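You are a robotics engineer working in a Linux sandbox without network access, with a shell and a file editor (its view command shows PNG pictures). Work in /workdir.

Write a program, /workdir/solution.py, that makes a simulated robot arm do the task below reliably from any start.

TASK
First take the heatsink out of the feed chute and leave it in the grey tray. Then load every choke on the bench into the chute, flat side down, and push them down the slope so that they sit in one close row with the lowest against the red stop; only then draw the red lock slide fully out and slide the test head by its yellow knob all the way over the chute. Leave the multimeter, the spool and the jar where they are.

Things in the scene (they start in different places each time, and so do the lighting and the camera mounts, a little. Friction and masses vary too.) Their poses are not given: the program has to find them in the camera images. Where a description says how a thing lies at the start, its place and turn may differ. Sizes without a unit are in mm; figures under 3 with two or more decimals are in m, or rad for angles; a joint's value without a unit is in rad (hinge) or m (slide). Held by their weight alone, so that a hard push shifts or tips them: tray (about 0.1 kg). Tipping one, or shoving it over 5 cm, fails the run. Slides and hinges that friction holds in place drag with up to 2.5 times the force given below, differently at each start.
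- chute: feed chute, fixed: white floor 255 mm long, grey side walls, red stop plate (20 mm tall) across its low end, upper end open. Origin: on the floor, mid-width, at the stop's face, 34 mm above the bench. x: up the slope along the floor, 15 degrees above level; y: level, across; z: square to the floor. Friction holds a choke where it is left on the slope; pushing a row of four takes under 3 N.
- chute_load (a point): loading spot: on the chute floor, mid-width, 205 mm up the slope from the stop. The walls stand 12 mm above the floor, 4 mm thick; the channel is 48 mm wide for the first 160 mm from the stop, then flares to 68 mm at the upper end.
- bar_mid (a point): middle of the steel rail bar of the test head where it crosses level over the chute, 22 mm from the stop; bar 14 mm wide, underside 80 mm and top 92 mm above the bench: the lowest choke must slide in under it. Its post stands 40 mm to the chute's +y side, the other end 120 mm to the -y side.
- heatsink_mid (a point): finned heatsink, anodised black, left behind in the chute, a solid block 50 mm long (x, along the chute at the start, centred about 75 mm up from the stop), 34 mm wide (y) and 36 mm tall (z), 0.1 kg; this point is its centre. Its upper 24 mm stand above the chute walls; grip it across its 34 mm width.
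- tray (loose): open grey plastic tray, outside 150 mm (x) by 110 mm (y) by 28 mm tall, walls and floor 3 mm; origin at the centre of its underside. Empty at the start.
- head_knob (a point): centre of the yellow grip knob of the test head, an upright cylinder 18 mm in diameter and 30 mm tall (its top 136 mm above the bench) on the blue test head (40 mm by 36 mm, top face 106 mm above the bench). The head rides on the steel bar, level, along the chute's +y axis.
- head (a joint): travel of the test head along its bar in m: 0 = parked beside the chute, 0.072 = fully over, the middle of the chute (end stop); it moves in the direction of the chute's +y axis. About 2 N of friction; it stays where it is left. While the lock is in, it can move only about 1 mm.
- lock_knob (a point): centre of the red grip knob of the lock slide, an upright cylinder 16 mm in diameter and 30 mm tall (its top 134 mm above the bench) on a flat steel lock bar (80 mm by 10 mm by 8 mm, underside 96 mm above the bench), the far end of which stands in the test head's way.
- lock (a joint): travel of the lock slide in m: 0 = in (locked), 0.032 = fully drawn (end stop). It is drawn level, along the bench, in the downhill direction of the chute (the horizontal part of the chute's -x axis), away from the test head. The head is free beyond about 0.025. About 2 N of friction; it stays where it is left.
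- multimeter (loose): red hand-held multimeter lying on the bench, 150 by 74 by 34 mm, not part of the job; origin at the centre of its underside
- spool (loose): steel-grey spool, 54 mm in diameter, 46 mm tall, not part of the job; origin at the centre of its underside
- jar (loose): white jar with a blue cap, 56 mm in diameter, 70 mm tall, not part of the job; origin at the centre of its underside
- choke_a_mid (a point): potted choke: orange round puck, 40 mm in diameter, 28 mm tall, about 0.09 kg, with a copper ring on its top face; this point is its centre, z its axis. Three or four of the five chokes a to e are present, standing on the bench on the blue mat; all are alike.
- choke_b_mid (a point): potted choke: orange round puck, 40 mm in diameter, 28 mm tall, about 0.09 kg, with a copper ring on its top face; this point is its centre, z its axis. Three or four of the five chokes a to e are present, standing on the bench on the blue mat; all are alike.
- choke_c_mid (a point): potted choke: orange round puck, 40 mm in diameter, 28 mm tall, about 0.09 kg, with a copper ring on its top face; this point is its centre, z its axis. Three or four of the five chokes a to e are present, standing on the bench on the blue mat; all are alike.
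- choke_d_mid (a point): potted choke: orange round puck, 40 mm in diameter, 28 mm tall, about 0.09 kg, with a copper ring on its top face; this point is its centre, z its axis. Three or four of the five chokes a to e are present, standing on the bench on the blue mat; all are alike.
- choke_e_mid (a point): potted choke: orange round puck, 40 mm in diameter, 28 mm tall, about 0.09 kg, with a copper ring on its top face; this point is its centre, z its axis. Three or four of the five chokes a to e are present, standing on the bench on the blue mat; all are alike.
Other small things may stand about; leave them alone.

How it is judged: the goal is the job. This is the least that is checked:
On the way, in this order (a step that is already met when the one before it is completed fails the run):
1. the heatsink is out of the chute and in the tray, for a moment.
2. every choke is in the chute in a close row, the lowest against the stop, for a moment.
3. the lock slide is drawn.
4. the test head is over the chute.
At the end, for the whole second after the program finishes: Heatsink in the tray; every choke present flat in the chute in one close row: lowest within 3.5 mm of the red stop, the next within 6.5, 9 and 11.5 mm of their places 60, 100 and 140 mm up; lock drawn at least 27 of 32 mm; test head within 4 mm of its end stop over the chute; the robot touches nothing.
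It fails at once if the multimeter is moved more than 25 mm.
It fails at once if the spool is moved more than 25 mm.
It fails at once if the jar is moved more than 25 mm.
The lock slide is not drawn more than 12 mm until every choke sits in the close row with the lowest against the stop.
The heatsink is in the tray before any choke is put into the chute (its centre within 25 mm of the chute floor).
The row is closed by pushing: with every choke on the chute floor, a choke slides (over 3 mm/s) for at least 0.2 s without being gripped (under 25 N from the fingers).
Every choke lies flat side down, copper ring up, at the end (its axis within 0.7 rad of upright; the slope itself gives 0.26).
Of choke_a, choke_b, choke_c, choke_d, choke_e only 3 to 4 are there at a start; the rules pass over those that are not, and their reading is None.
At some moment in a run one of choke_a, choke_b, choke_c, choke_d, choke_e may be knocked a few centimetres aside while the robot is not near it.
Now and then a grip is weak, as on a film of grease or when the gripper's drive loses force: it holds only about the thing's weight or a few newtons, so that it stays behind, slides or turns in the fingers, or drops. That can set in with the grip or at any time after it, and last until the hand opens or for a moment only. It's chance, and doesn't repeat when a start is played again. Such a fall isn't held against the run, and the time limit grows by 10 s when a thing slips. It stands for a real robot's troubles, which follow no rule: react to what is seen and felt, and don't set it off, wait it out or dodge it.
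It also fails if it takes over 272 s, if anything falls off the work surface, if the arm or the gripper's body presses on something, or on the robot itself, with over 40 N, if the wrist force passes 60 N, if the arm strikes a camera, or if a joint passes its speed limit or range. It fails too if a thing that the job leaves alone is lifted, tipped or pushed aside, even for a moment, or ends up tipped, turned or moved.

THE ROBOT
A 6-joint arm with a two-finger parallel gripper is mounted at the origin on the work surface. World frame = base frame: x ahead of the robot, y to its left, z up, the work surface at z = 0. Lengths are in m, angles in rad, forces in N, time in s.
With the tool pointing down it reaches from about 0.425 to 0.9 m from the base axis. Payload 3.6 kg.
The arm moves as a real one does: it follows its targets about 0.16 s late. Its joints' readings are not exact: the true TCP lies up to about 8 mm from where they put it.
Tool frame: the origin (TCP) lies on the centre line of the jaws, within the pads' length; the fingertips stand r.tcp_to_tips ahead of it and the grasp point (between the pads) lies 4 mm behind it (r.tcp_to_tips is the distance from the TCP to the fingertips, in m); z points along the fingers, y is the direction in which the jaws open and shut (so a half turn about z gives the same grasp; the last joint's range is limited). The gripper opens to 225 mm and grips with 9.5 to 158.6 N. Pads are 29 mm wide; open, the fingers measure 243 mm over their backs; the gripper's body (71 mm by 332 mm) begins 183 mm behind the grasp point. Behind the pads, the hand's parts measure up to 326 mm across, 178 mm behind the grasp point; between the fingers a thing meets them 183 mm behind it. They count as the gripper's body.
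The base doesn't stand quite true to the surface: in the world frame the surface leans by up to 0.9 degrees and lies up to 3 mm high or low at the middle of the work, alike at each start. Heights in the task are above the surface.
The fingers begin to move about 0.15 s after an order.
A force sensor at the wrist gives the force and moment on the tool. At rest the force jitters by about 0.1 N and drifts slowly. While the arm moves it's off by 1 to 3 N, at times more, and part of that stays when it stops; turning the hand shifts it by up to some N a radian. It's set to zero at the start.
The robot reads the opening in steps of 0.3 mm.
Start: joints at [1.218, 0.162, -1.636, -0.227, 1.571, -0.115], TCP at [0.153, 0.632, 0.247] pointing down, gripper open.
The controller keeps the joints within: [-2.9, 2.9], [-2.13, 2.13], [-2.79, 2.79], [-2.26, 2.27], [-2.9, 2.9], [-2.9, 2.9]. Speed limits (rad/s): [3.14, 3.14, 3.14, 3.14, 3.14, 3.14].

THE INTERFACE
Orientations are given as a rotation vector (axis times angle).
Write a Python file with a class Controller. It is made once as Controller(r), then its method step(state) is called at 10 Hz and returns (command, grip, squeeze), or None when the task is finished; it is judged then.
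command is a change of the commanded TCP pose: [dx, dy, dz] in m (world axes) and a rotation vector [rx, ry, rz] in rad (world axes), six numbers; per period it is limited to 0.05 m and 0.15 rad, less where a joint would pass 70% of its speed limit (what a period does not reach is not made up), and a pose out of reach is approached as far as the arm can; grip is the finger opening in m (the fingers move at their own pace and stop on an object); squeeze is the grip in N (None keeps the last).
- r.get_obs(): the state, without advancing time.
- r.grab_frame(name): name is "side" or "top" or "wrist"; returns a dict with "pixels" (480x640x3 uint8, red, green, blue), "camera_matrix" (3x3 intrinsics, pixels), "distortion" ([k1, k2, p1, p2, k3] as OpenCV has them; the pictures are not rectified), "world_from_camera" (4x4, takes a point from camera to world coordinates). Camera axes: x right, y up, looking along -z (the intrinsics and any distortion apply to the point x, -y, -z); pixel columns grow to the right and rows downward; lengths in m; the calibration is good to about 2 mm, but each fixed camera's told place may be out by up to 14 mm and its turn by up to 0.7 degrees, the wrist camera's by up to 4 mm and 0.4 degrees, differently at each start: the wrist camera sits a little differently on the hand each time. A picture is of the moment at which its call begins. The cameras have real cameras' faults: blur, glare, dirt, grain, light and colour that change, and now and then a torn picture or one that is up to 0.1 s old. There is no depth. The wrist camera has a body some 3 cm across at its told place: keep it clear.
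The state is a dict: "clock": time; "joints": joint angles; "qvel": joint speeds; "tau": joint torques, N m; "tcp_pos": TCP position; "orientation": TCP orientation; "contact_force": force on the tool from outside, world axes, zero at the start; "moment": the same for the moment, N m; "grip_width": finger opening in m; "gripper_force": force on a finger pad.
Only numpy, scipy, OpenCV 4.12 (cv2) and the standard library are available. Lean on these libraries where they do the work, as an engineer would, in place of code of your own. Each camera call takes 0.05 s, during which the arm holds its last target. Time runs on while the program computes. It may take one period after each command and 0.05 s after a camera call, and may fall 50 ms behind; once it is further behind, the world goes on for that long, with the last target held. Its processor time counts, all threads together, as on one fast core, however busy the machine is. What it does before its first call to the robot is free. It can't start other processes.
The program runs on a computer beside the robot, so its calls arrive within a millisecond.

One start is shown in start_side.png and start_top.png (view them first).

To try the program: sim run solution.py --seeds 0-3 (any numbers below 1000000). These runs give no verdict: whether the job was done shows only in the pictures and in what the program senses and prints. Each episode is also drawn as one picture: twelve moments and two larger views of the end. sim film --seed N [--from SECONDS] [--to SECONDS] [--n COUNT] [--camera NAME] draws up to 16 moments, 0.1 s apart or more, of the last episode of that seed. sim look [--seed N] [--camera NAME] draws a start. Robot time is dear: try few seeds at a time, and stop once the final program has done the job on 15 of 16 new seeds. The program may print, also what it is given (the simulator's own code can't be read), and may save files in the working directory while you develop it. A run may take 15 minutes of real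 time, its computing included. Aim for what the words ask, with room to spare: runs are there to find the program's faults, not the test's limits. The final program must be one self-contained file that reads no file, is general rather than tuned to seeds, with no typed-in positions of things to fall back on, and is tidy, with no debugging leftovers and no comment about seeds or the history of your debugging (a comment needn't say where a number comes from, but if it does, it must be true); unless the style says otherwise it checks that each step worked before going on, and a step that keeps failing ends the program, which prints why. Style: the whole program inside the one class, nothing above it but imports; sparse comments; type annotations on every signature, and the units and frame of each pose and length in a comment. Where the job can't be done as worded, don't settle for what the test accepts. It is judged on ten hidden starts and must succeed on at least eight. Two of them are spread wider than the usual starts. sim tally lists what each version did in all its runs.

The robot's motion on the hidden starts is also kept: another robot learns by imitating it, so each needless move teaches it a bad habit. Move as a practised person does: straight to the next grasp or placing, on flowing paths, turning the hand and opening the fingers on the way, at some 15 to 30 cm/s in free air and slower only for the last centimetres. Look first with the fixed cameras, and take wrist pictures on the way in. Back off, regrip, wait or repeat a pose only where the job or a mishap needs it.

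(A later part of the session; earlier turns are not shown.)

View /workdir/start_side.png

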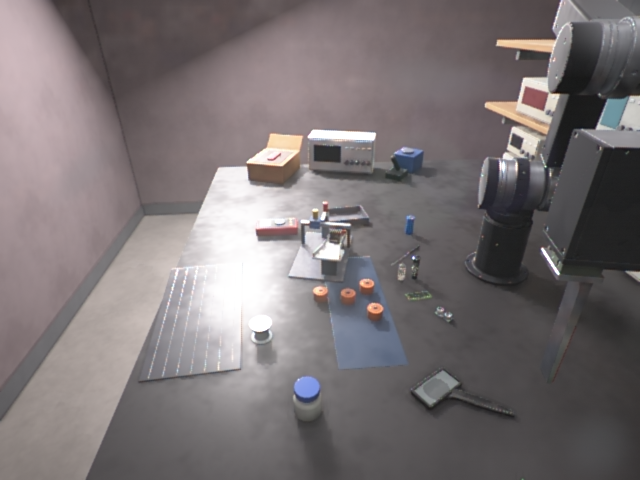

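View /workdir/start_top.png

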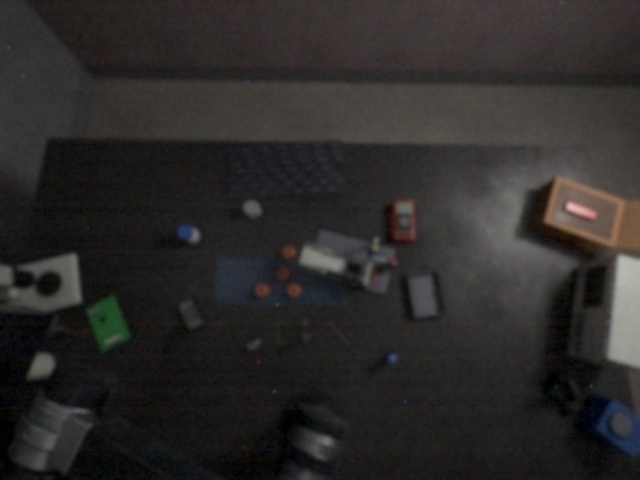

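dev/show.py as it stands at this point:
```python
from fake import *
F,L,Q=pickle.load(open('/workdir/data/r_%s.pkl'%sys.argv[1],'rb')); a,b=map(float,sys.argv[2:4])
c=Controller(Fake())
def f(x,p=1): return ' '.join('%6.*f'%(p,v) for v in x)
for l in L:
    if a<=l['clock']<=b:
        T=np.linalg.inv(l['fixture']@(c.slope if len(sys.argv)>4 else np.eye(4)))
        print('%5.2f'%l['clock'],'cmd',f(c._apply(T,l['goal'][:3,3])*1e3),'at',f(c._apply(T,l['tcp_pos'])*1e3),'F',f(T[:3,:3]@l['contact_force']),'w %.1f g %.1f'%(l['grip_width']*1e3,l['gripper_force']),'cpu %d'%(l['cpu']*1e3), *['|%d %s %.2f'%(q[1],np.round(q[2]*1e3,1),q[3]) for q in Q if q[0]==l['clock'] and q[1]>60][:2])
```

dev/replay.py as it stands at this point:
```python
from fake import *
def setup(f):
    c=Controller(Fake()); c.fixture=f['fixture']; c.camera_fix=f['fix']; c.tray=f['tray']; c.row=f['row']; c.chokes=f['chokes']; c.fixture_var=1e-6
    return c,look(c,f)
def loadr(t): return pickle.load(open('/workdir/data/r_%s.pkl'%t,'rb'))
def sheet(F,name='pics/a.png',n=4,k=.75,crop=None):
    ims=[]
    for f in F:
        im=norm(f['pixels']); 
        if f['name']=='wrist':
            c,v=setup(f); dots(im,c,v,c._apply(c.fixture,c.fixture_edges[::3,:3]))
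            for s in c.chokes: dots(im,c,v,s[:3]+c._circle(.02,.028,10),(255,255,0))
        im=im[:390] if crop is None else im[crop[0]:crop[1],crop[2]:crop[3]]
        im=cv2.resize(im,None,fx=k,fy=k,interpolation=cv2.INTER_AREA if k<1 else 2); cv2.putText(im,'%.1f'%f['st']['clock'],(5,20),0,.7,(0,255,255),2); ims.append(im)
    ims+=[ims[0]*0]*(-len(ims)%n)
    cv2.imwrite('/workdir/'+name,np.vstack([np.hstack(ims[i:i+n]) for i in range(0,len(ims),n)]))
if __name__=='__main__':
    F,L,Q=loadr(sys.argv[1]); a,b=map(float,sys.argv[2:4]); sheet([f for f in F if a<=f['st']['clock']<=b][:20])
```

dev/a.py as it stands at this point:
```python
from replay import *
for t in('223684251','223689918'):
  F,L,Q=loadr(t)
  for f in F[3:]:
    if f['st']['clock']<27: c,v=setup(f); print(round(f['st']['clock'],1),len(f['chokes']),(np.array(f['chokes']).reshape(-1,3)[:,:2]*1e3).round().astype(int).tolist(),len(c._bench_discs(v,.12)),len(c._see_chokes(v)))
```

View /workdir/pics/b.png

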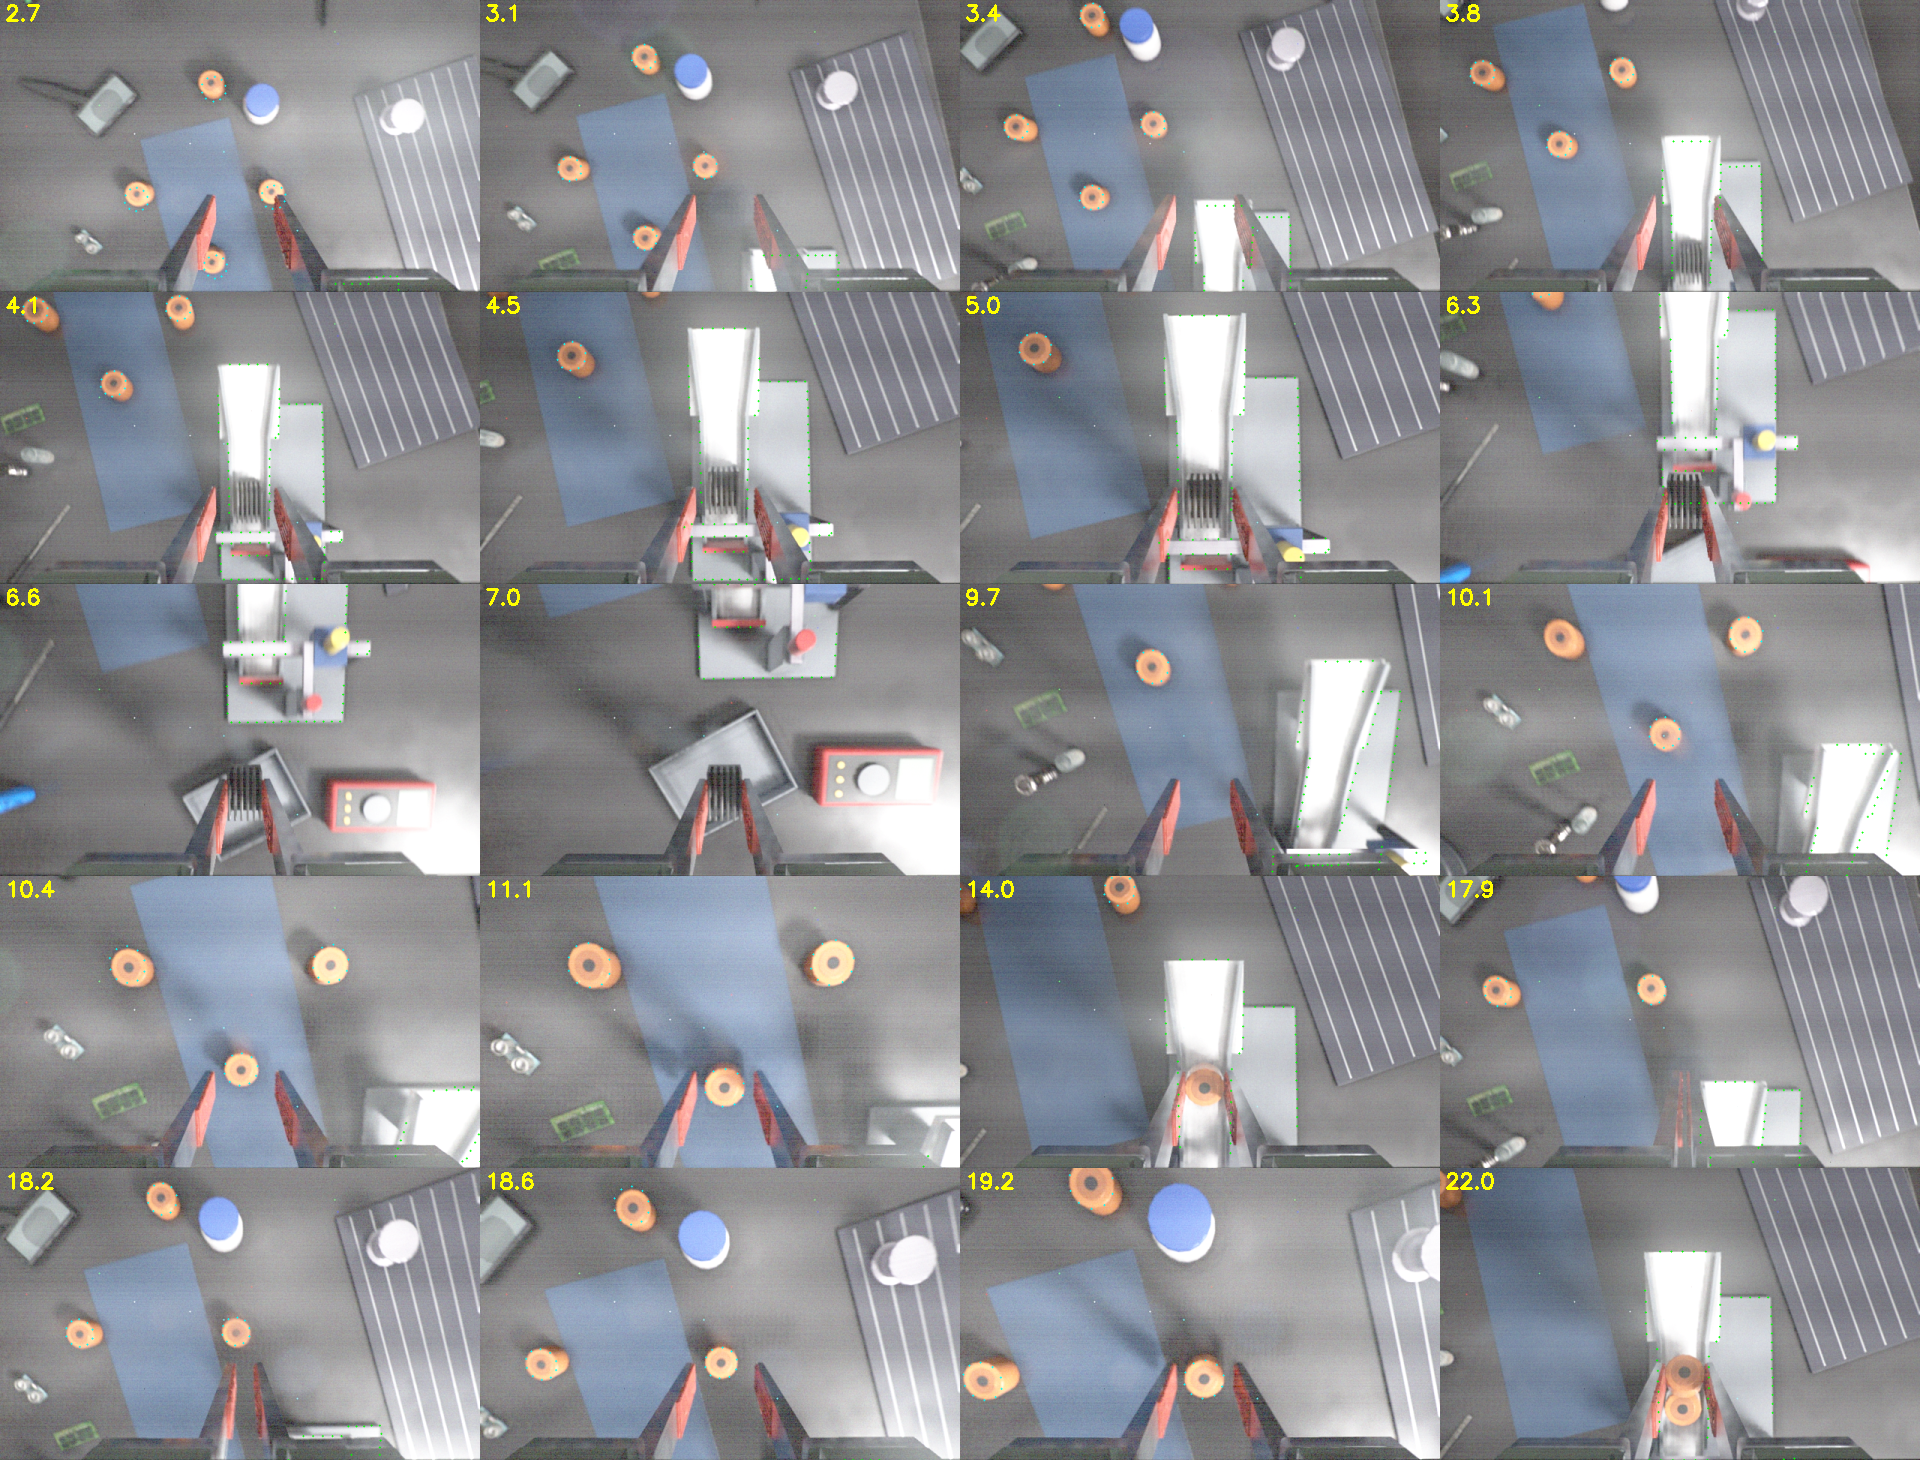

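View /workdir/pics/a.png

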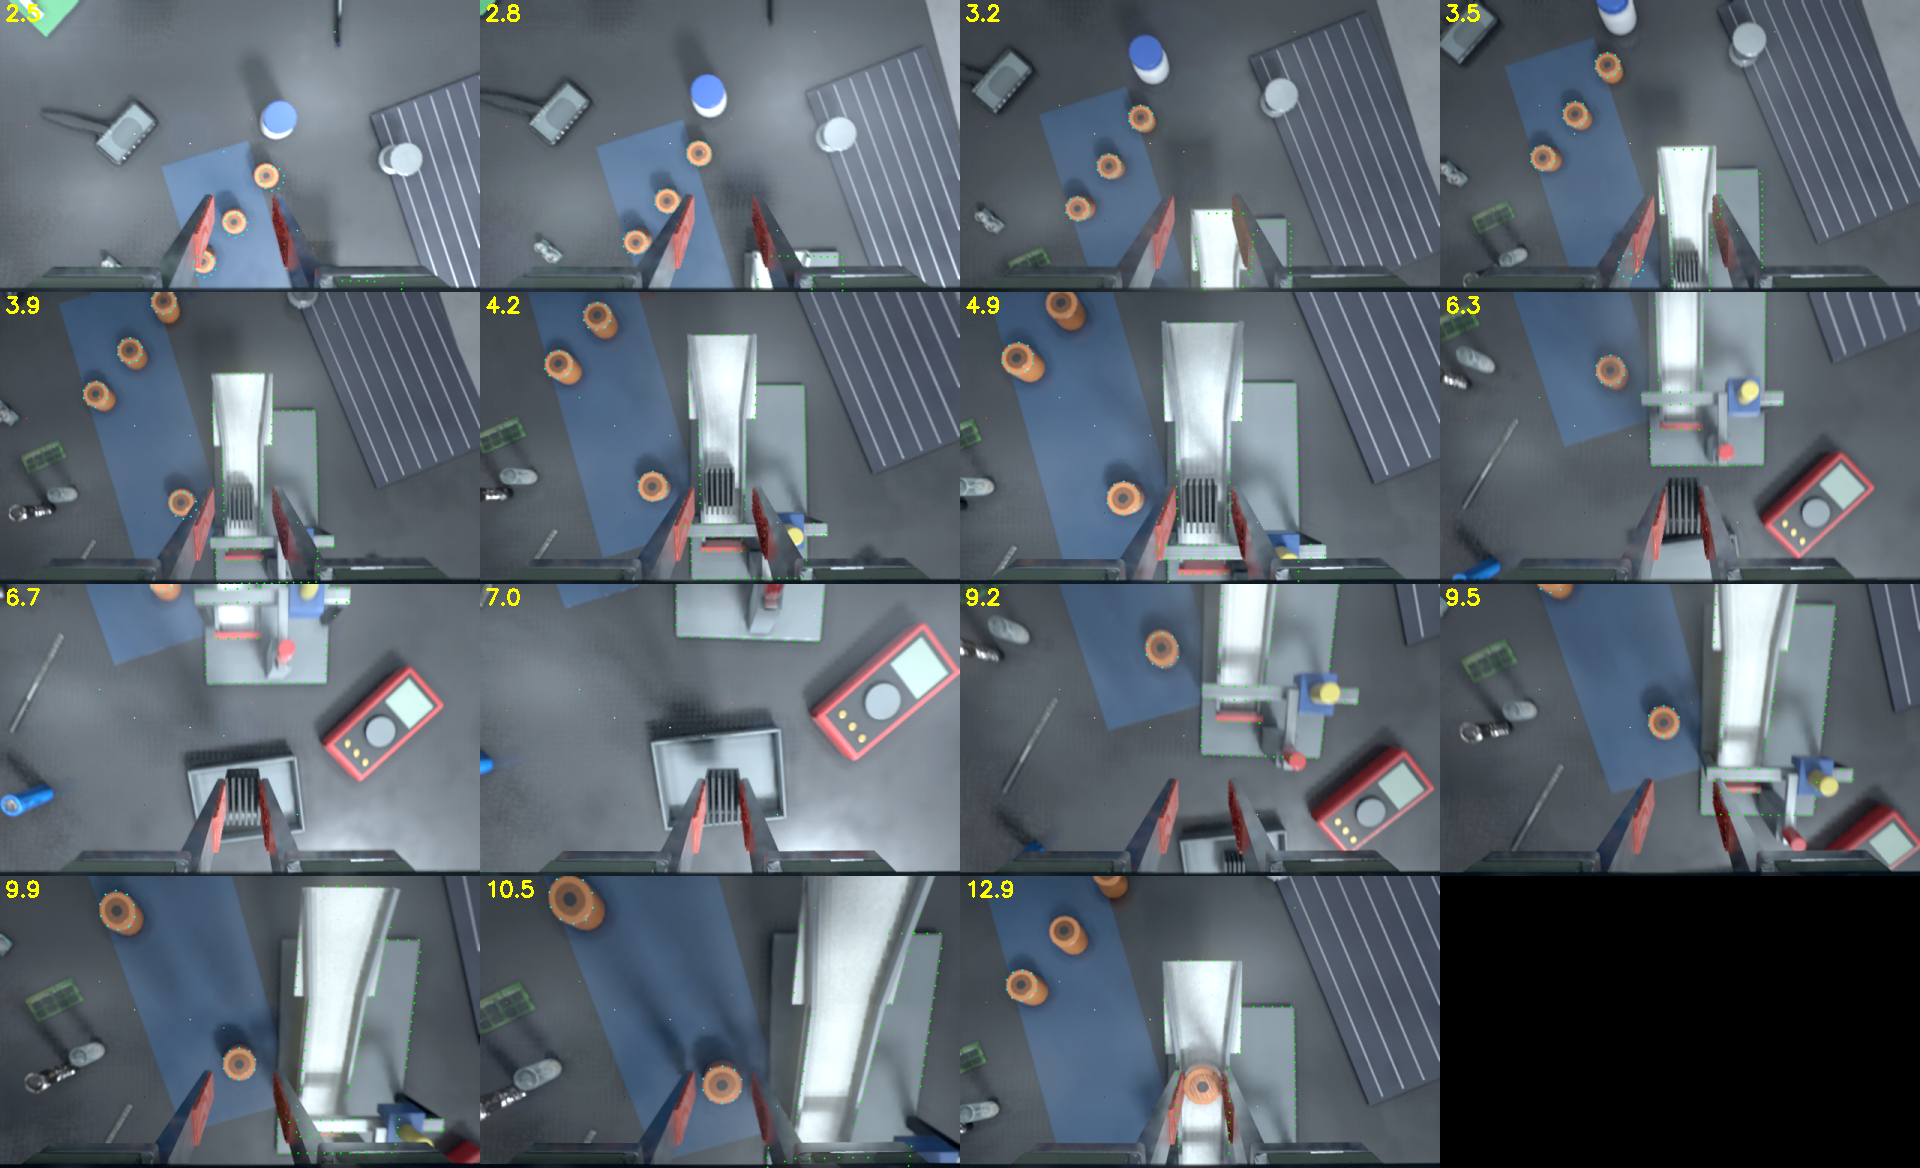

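```bash
cd /workdir; python3 dev/show.py 223684251 15.3 17.6 c; python3 dev/show.py 223684251 39.5 42 c; cat > dev/a.py <<'E'
from replay import *
F,L,Q=loadr('223684251')
G=[f for f in F if f['name']=='wrist' and (21<f['st']['clock']<25 or 31<f['st']['clock']<32 or 38<f['st']['clock']<44)]
sheet(G,n=4,k=2.4,crop=(70,390,230,420))
F,L,Q=loadr('223689918')
for f in F[3:]:
    if 3.8<f['st']['clock']<5:
        c,v=setup(f); fit=c._fit
        def ff(*a,**k): r=fit(*a,**k); print('  ',r); return r
        c._fit=ff; print(f['st']['clock']); c._see_chokes(v)
E
python3 dev/a.py
```

View /workdir/pics/a.png

```text
15.38 cmd  166.8   -0.0   21.9 at  175.1   -0.3   31.2 F    0.2    0.3   -0.4 w 14.6 g 0.0 cpu 0
15.47 cmd  159.1   -0.0   19.8 at  175.2   -2.6   32.2 F    0.4    0.9    1.3 w 5.4 g 0.0 cpu 0
15.57 cmd  151.1   -0.0   18.9 at  172.8   -4.8   30.1 F    1.9   -0.4    1.3 w 4.3 g 0.0 cpu 0
15.68 cmd  143.1   -0.0   18.5 at  165.7   -3.0   25.0 F    0.7   -0.3   -0.3 w 4.0 g 0.0 cpu 0
15.78 cmd  135.1   -0.0   18.3 at  157.2   -1.8   21.8 F    0.3   -0.2    0.5 w 4.0 g 0.1 cpu 0
15.88 cmd  127.1   -0.0   18.2 at  148.6   -1.1   20.3 F    0.1    0.1    0.2 w 4.0 g 0.2 cpu 0
15.97 cmd  120.0   -0.0   18.0 at  140.3   -0.8   19.5 F    0.9    0.2    0.7 w 4.0 g 0.2 cpu 0
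16.07 cmd  118.5   -0.0   18.0 at  132.2   -0.5   19.0 F    0.6    0.6    1.0 w 4.0 g 0.2 cpu 0
16.18 cmd  118.5   -0.0   18.0 at  124.9   -0.4   18.7 F   -1.0    0.2    0.8 w 4.0 g 0.1 cpu 0
16.27 cmd  118.5   -0.0   18.0 at  120.7   -0.2   18.5 F   -0.5   -0.1    0.3 w 4.0 g 0.1 cpu 0
16.38 cmd  121.2   -0.0   20.0 at  119.5   -0.2   18.5 F    0.4    0.3    0.7 w 4.0 g 0.2 cpu 1
16.48 cmd  122.5   -0.0   21.0 at  119.3   -0.1   18.5 F    0.5    0.2    0.7 w 4.0 g 0.2 cpu 0
16.57 cmd  122.5   -0.0   23.7 at  119.2   -0.1   18.5 F    0.7    0.0    0.6 w 4.0 g 0.2 cpu 15
16.68 cmd  122.5   -0.0   29.4 at  119.2    0.8   17.9 F    0.5   -1.4    0.1 w 4.0 g 0.1 cpu 0
16.77 cmd  122.5   -0.0   40.2 at  119.8    3.4   18.2 F   -0.2    0.9   -2.0 w 4.0 g 0.0 cpu 0
16.88 cmd  122.6    0.0   58.0 at  121.2    2.8   24.0 F    1.1    0.1   -0.9 w 4.0 g 0.0 cpu 0
16.98 cmd  127.1    1.9   73.7 at  123.4    1.9   34.0 F    1.1    0.3   -1.1 w 4.0 g 0.0 cpu 0
17.07 cmd  139.8    7.1   81.7 at  125.1    1.6   48.5 F   -0.7    0.3    0.7 w 4.0 g 0.0 cpu 0
17.18 cmd  160.5   15.5   82.2 at  128.0    2.4   64.2 F   -0.3   -0.5    1.5 w 4.0 g 0.0 cpu 0
17.27 cmd  185.6   25.8   76.5 at  135.4    5.7   75.7 F   -3.0   -0.6    2.8 w 4.0 g 0.0 cpu 0
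17.38 cmd  210.7   36.1   69.8 at  152.4    9.7   82.6 F   -1.5   -1.6    4.1 w 4.0 g 0.0 cpu 0
17.48 cmd  235.9   46.4   63.2 at  175.3   18.8   81.2 F   -0.6   -0.1   -0.1 w 4.0 g 0.0 cpu 0
17.57 cmd  261.1   56.7   56.5 at  199.9   29.3   75.3 F   -0.5   -1.2    0.1 w 4.0 g 0.0 cpu 0
39.58 cmd  250.7   -0.0   20.6 at  267.0   -1.9   30.2 F    0.3    0.4    0.3 w 5.4 g 0.0 cpu 0
39.67 cmd  242.8   -0.0   19.7 at  264.7   -3.5   28.1 F    1.7   -0.5    0.6 w 4.3 g 0.0 cpu 0
39.77 cmd  234.8   -0.0   19.2 at  257.2   -2.0   24.0 F    0.5    0.2   -0.7 w 4.0 g 0.0 cpu 0
39.88 cmd  226.8   -0.0   18.8 at  248.5   -1.2   21.7 F    0.6    0.9    0.3 w 4.0 g 0.3 cpu 0
39.98 cmd  218.8   -0.0   18.6 at  239.9   -0.9   20.6 F    1.4   -0.1    1.0 w 4.0 g 0.7 cpu 0
40.08 cmd  210.8   -0.0   18.5 at  231.4   -0.6   19.9 F    1.6   -0.2    1.2 w 4.0 g 0.6 cpu 0
40.17 cmd  202.8   -0.0   18.4 at  223.1   -0.4   19.4 F    1.6    0.2    1.7 w 4.0 g 0.6 cpu 0
40.27 cmd  194.8   -0.0   18.3 at  215.0   -0.3   19.2 F    1.4    0.1    1.3 w 4.0 g 0.6 cpu 0
40.38 cmd  186.8   -0.0   18.2 at  206.9   -0.2   19.0 F    1.2    0.3    0.6 w 4.0 g 0.6 cpu 0
40.48 cmd  179.0   -0.0   18.1 at  199.0   -0.1   18.8 F    1.3    0.2    1.0 w 4.0 g 0.6 cpu 0
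40.58 cmd  175.7   -0.0   18.1 at  191.1   -0.1   18.7 F    1.4   -0.1    1.7 w 4.0 g 0.6 cpu 0
40.67 cmd  174.5   -0.0   18.1 at  183.6   -0.1   18.6 F    0.1    0.2    1.6 w 4.0 g 0.5 cpu 0
40.77 cmd  173.3   -0.0   18.1 at  178.7   -0.0   18.5 F   -0.0    0.1    0.7 w 4.0 g 0.5 cpu 0
40.88 cmd  172.1   -0.0   18.1 at  176.3   -0.0   18.5 F    1.2    0.0    1.1 w 4.0 g 0.6 cpu 0
40.98 cmd  170.9   -0.0   18.0 at  174.9   -0.1   18.5 F    1.3    0.0    1.1 w 4.0 g 0.6 cpu 0
41.08 cmd  169.7   -0.0   18.0 at  173.7   -0.1   18.5 F    1.6    0.1    1.0 w 4.0 g 0.6 cpu 0
41.17 cmd  168.5   -0.0   18.0 at  172.5   -0.1   18.5 F    1.4    0.1    1.0 w 4.0 g 0.6 cpu 0
41.27 cmd  167.9   -0.0   18.0 at  171.4   -0.1   18.5 F    3.2   -0.0    1.5 w 4.0 g 1.4 cpu 0
41.38 cmd  167.5   -0.0   18.0 at  170.5   -0.1   18.5 F    6.3   -0.3    1.3 w 4.0 g 3.0 cpu 0
41.48 cmd  172.6   -0.2   20.5 at  169.9   -0.2   18.5 F    9.1   -0.2    1.2 w 4.0 g 4.3 cpu 0
41.58 cmd  173.9   -0.2   21.6 at  169.7   -0.2   18.5 F    9.5   -0.1    1.2 w 4.0 g 4.7 cpu 0
41.67 cmd  173.9   -0.2   24.3 at  169.7   -0.2   18.6 F    9.7   -0.0    1.3 w 4.0 g 4.6 cpu 0
41.77 cmd  173.9   -0.2   29.9 at  169.7    0.1   18.4 F    9.3   -3.3    7.0 w 4.0 g 4.6 cpu 0
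41.88 cmd  173.8   -0.2   40.8 at  169.8    2.0   18.2 F    6.3    0.3    2.0 w 6.9 g 2.8 cpu 0
41.98 cmd  173.6   -0.2   58.7 at  170.6    4.0   21.0 F   -0.2    0.8   -2.5 w 18.6 g 0.0 cpu 0
3.8833
   (array([-0.0004,  0.0049,  0.    ]), 0.16813179003069462)
   (array([ 0.0002,  0.0013, -0.    ]), 0.95)
   (array([-0.0007,  0.001 , -0.    ]), 1.0)
   (array([ 0.0015, -0.0024,  0.    ]), 0.76)
4.2333
   (array([ 0.0011,  0.0012, -0.    ]), 0.875)
   (array([-0.0074,  0.0105, -0.    ]), 0.95)
   (array([-0.0036,  0.0138,  0.    ]), 0.5)
4.8833
   (array([ 0.0011,  0.0007, -0.    ]), 0.925)
   (array([-0.0078,  0.0104,  0.    ]), 0.5)
   (array([-0.0018,  0.0069,  0.    ]), 0.12999160751506278)
```

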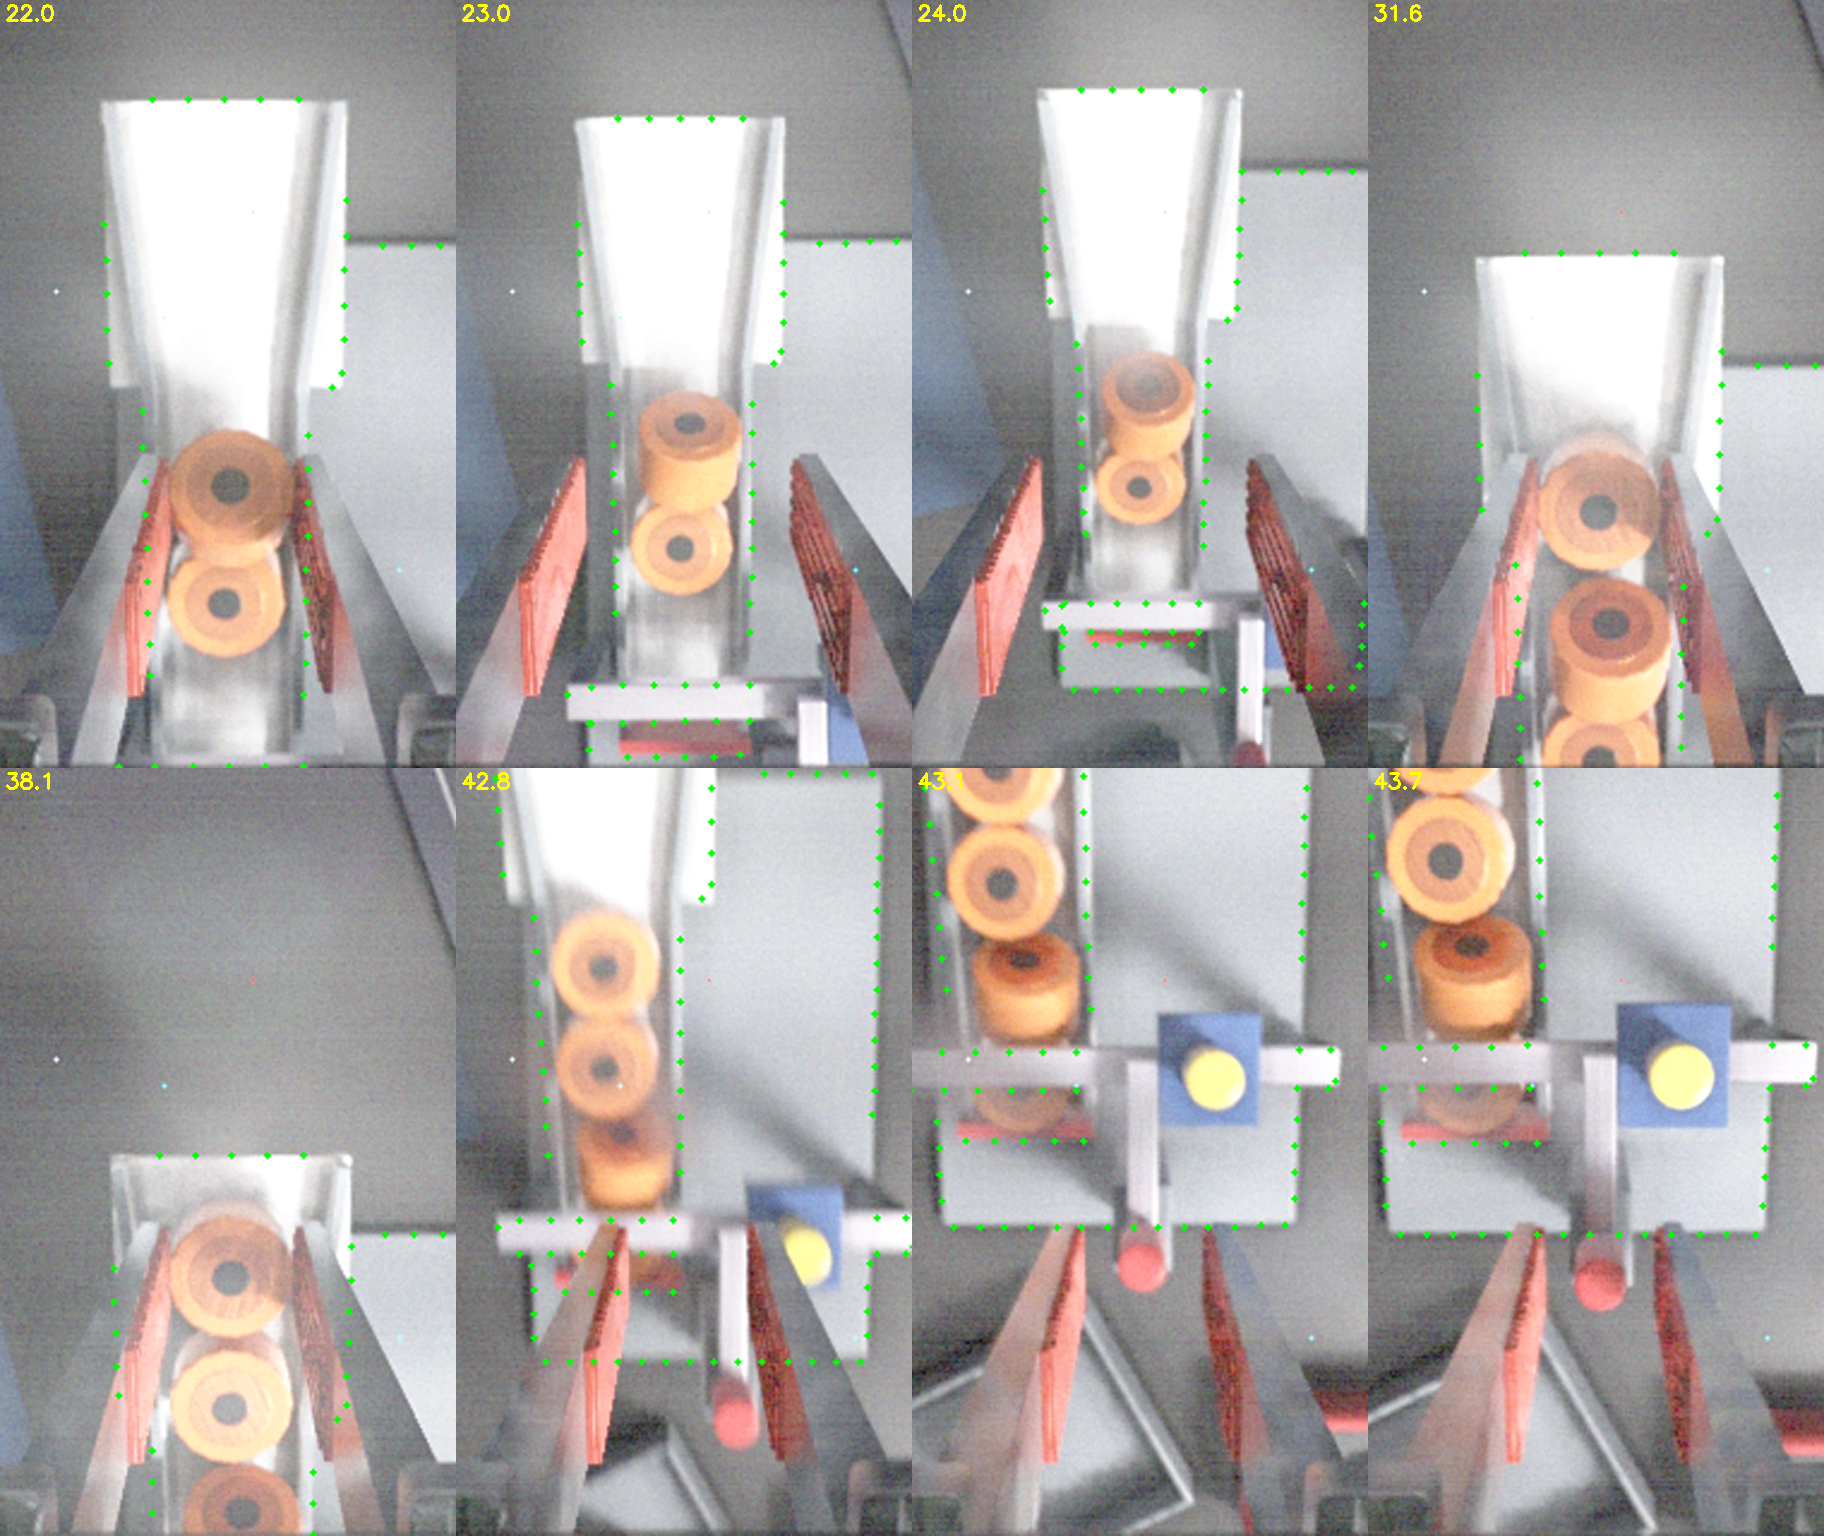

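```bash
cd /workdir; cat > dev/drop.txt <<'E'

B2=Controller
class Controller(B2):
    def drop(s,gen,cond):
        for _ in gen:
            yield
            if cond(s._apply(np.linalg.inv(s.fixture),s.state['tcp_pos'])): break
        s.grip=.066
        for _,__ in zip(range(3),gen): yield
        yield from s._wait(3)
    def over(s,p):
        t=s.fixture@s._pose((*p,.19),(np.pi,0,0))
        yield from s._move(t,s._route(t,.01)[:1],slow=0,settle=4)
        s._look('wrist'); s.frames[-1]['tag']=1
    def _carry_to_tray(s,held):
        s.rng=np.random.default_rng(); x=s.rng.uniform(-.06,.075)
        yield from s.drop(B2._carry_to_tray(s,held),lambda p:p[0]<x and p[2]>.09)
        p=s._apply(np.linalg.inv(s.fixture),s.state['tcp_pos']); print('dropped near',p)
        yield from s.over(p[:2])
        return True
    def _fill_chute(s):
        for i in range(3):
            if not s.chokes: break
            held=yield from s._pick_choke()
            if held is None: continue
            if i==0: yield from s._place_choke(held); continue
            d=s.rng.uniform(.03,.14); sl=s.slope[:3,:3]@[.18,0,0]
            yield from s.drop(s._place_choke(held),lambda p:np.hypot(p[0]-.17,p[1])<d+.02)
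            yield from s.over((.11,0))
        raise RuntimeError('end')
E
cat solution.py dev/wrap.txt dev/drop.txt > dev/drop.py; sim run dev/drop.py --seeds 10-17 | grep -E "^seed.*:|log|dropped|slip"
```

```text
seed 10: ran (27.54 s, 0.14 s of it while the program computed)
    dropped near [-0.0856867   0.12170927  0.1401867 ]
    log 223846227
seed 11: ran (25.0 s, 0.15 s of it while the program computed)
    dropped near [-0.15912077  0.0675176   0.1417608 ]
    log 223846209
seed 12: ran (19.15 s, 0.15 s of it while the program computed)
    dropped near [-0.08386664  0.01209213  0.14057527]
    log 223846201 19.1 [-5.46891729 15.44312279 54.05927355]
    log 223846201
seed 13: ran (24.3 s, 0.15 s of it while the program computed)
    dropped near [-0.15813769  0.02728629  0.1414044 ]
    log 223846145
seed 14: ran (23.35 s, 0.15 s of it while the program computed)
    dropped near [0.04055561 0.01463756 0.1355375 ]
     14.2 s  a choke slipped at [-73. 141.  49.] g [0, 0, 0, 0, 0, 0, 0, 14, 14, 2, 1, 1]
    log 223876332
seed 15: ran (23.54 s, 0.14 s of it while the program computed)
    dropped near [-0.10328943  0.01813565  0.1418395 ]
    log 223882322
seed 16: ran (27.24 s, 0.14 s of it while the program computed)
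    dropped near [-0.10058382  0.02992448  0.13918266]
    log 223883001
seed 17: ran (23.49 s, 0.14 s of it while the program computed)
    dropped near [-0.14129091  0.01384725  0.14064158]
    log 223885999
seed 10 drawn, picture: /workdir/pics/film_37_10.png
seed 11 drawn, picture: /workdir/pics/film_37_11.png
seed 12 drawn, picture: /workdir/pics/film_37_12.png
seed 13 drawn, picture: /workdir/pics/film_37_13.png
seed 14 drawn, picture: /workdir/pics/film_37_14.png
seed 15 drawn, picture: /workdir/pics/film_37_15.png
seed 16 drawn, picture: /workdir/pics/film_37_16.png
seed 17 drawn, picture: /workdir/pics/film_37_17.png
```

```bash
cd /workdir; cat > dev/a.py <<'E'
from replay import *
T='223846227 223846209 223846201 223846145 223876332 223882322 223883001 223885999'.split()
G=[[f for f in loadr(t)[0] if 'tag' in f] for t in T]
pickle.dump(G,open('data/drops.pkl','wb'))
sheet([g[0] for g in G],'pics/a.png',4,1.3,(90,390,140,500))
sheet([f for g in G for f in g[1:]],'pics/b.png',5,1.0,(0,390,130,520))
E
python3 dev/a.py; python3 dev/show.py 223846201 18 19.2 c
```

View /workdir/pics/a.png

View /workdir/pics/b.png

```text
18.05 cmd  212.8   65.0   76.0 at  166.5   18.6  107.6 F   -2.3   -0.9    0.7 w 66.1 g 0.0 cpu 29
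18.20 cmd  227.2   82.4   57.8 at  185.3   36.4   96.7 F   -5.6   -1.6    3.4 w 66.1 g 0.0 cpu 0
18.30 cmd  231.6   94.0   36.6 at  204.2   53.2   84.9 F    2.3   -1.4    2.7 w 63.8 g 0.0 cpu 0
18.40 cmd  222.7  101.1    3.7 at  219.8   73.7   66.1 F    3.0    2.7    0.9 w 62.3 g 0.0 cpu 26
18.55 cmd  211.2  102.6  -20.0 at  228.6   93.4   39.5 F    0.1    4.1    2.4 w 62.1 g 0.0 cpu 0
18.65 cmd  202.5  103.7  -37.7 at  227.7   96.7   19.3 F    2.7    0.0    2.1 w 62.1 g 0.0 cpu 0
18.75 cmd  195.5  103.8  -51.2 at  218.9  100.2   -5.3 F    1.1    1.1   -1.5 w 62.1 g 0.0 cpu 26
18.90 cmd  193.0  103.8  -55.9 at  206.7  103.0  -31.1 F   -0.4    0.7   -0.3 w 62.1 g 0.0 cpu 0
19.00 cmd  190.7  103.9  -60.3 at  202.2  103.7  -42.5 F   -0.0    0.3   -0.7 w 62.1 g 0.0 cpu 0
19.10 cmd  190.7  103.9  -60.3 at  203.2  100.4  -47.6 F   26.2   10.5   48.9 w 61.8 g 26.3 cpu 0
```

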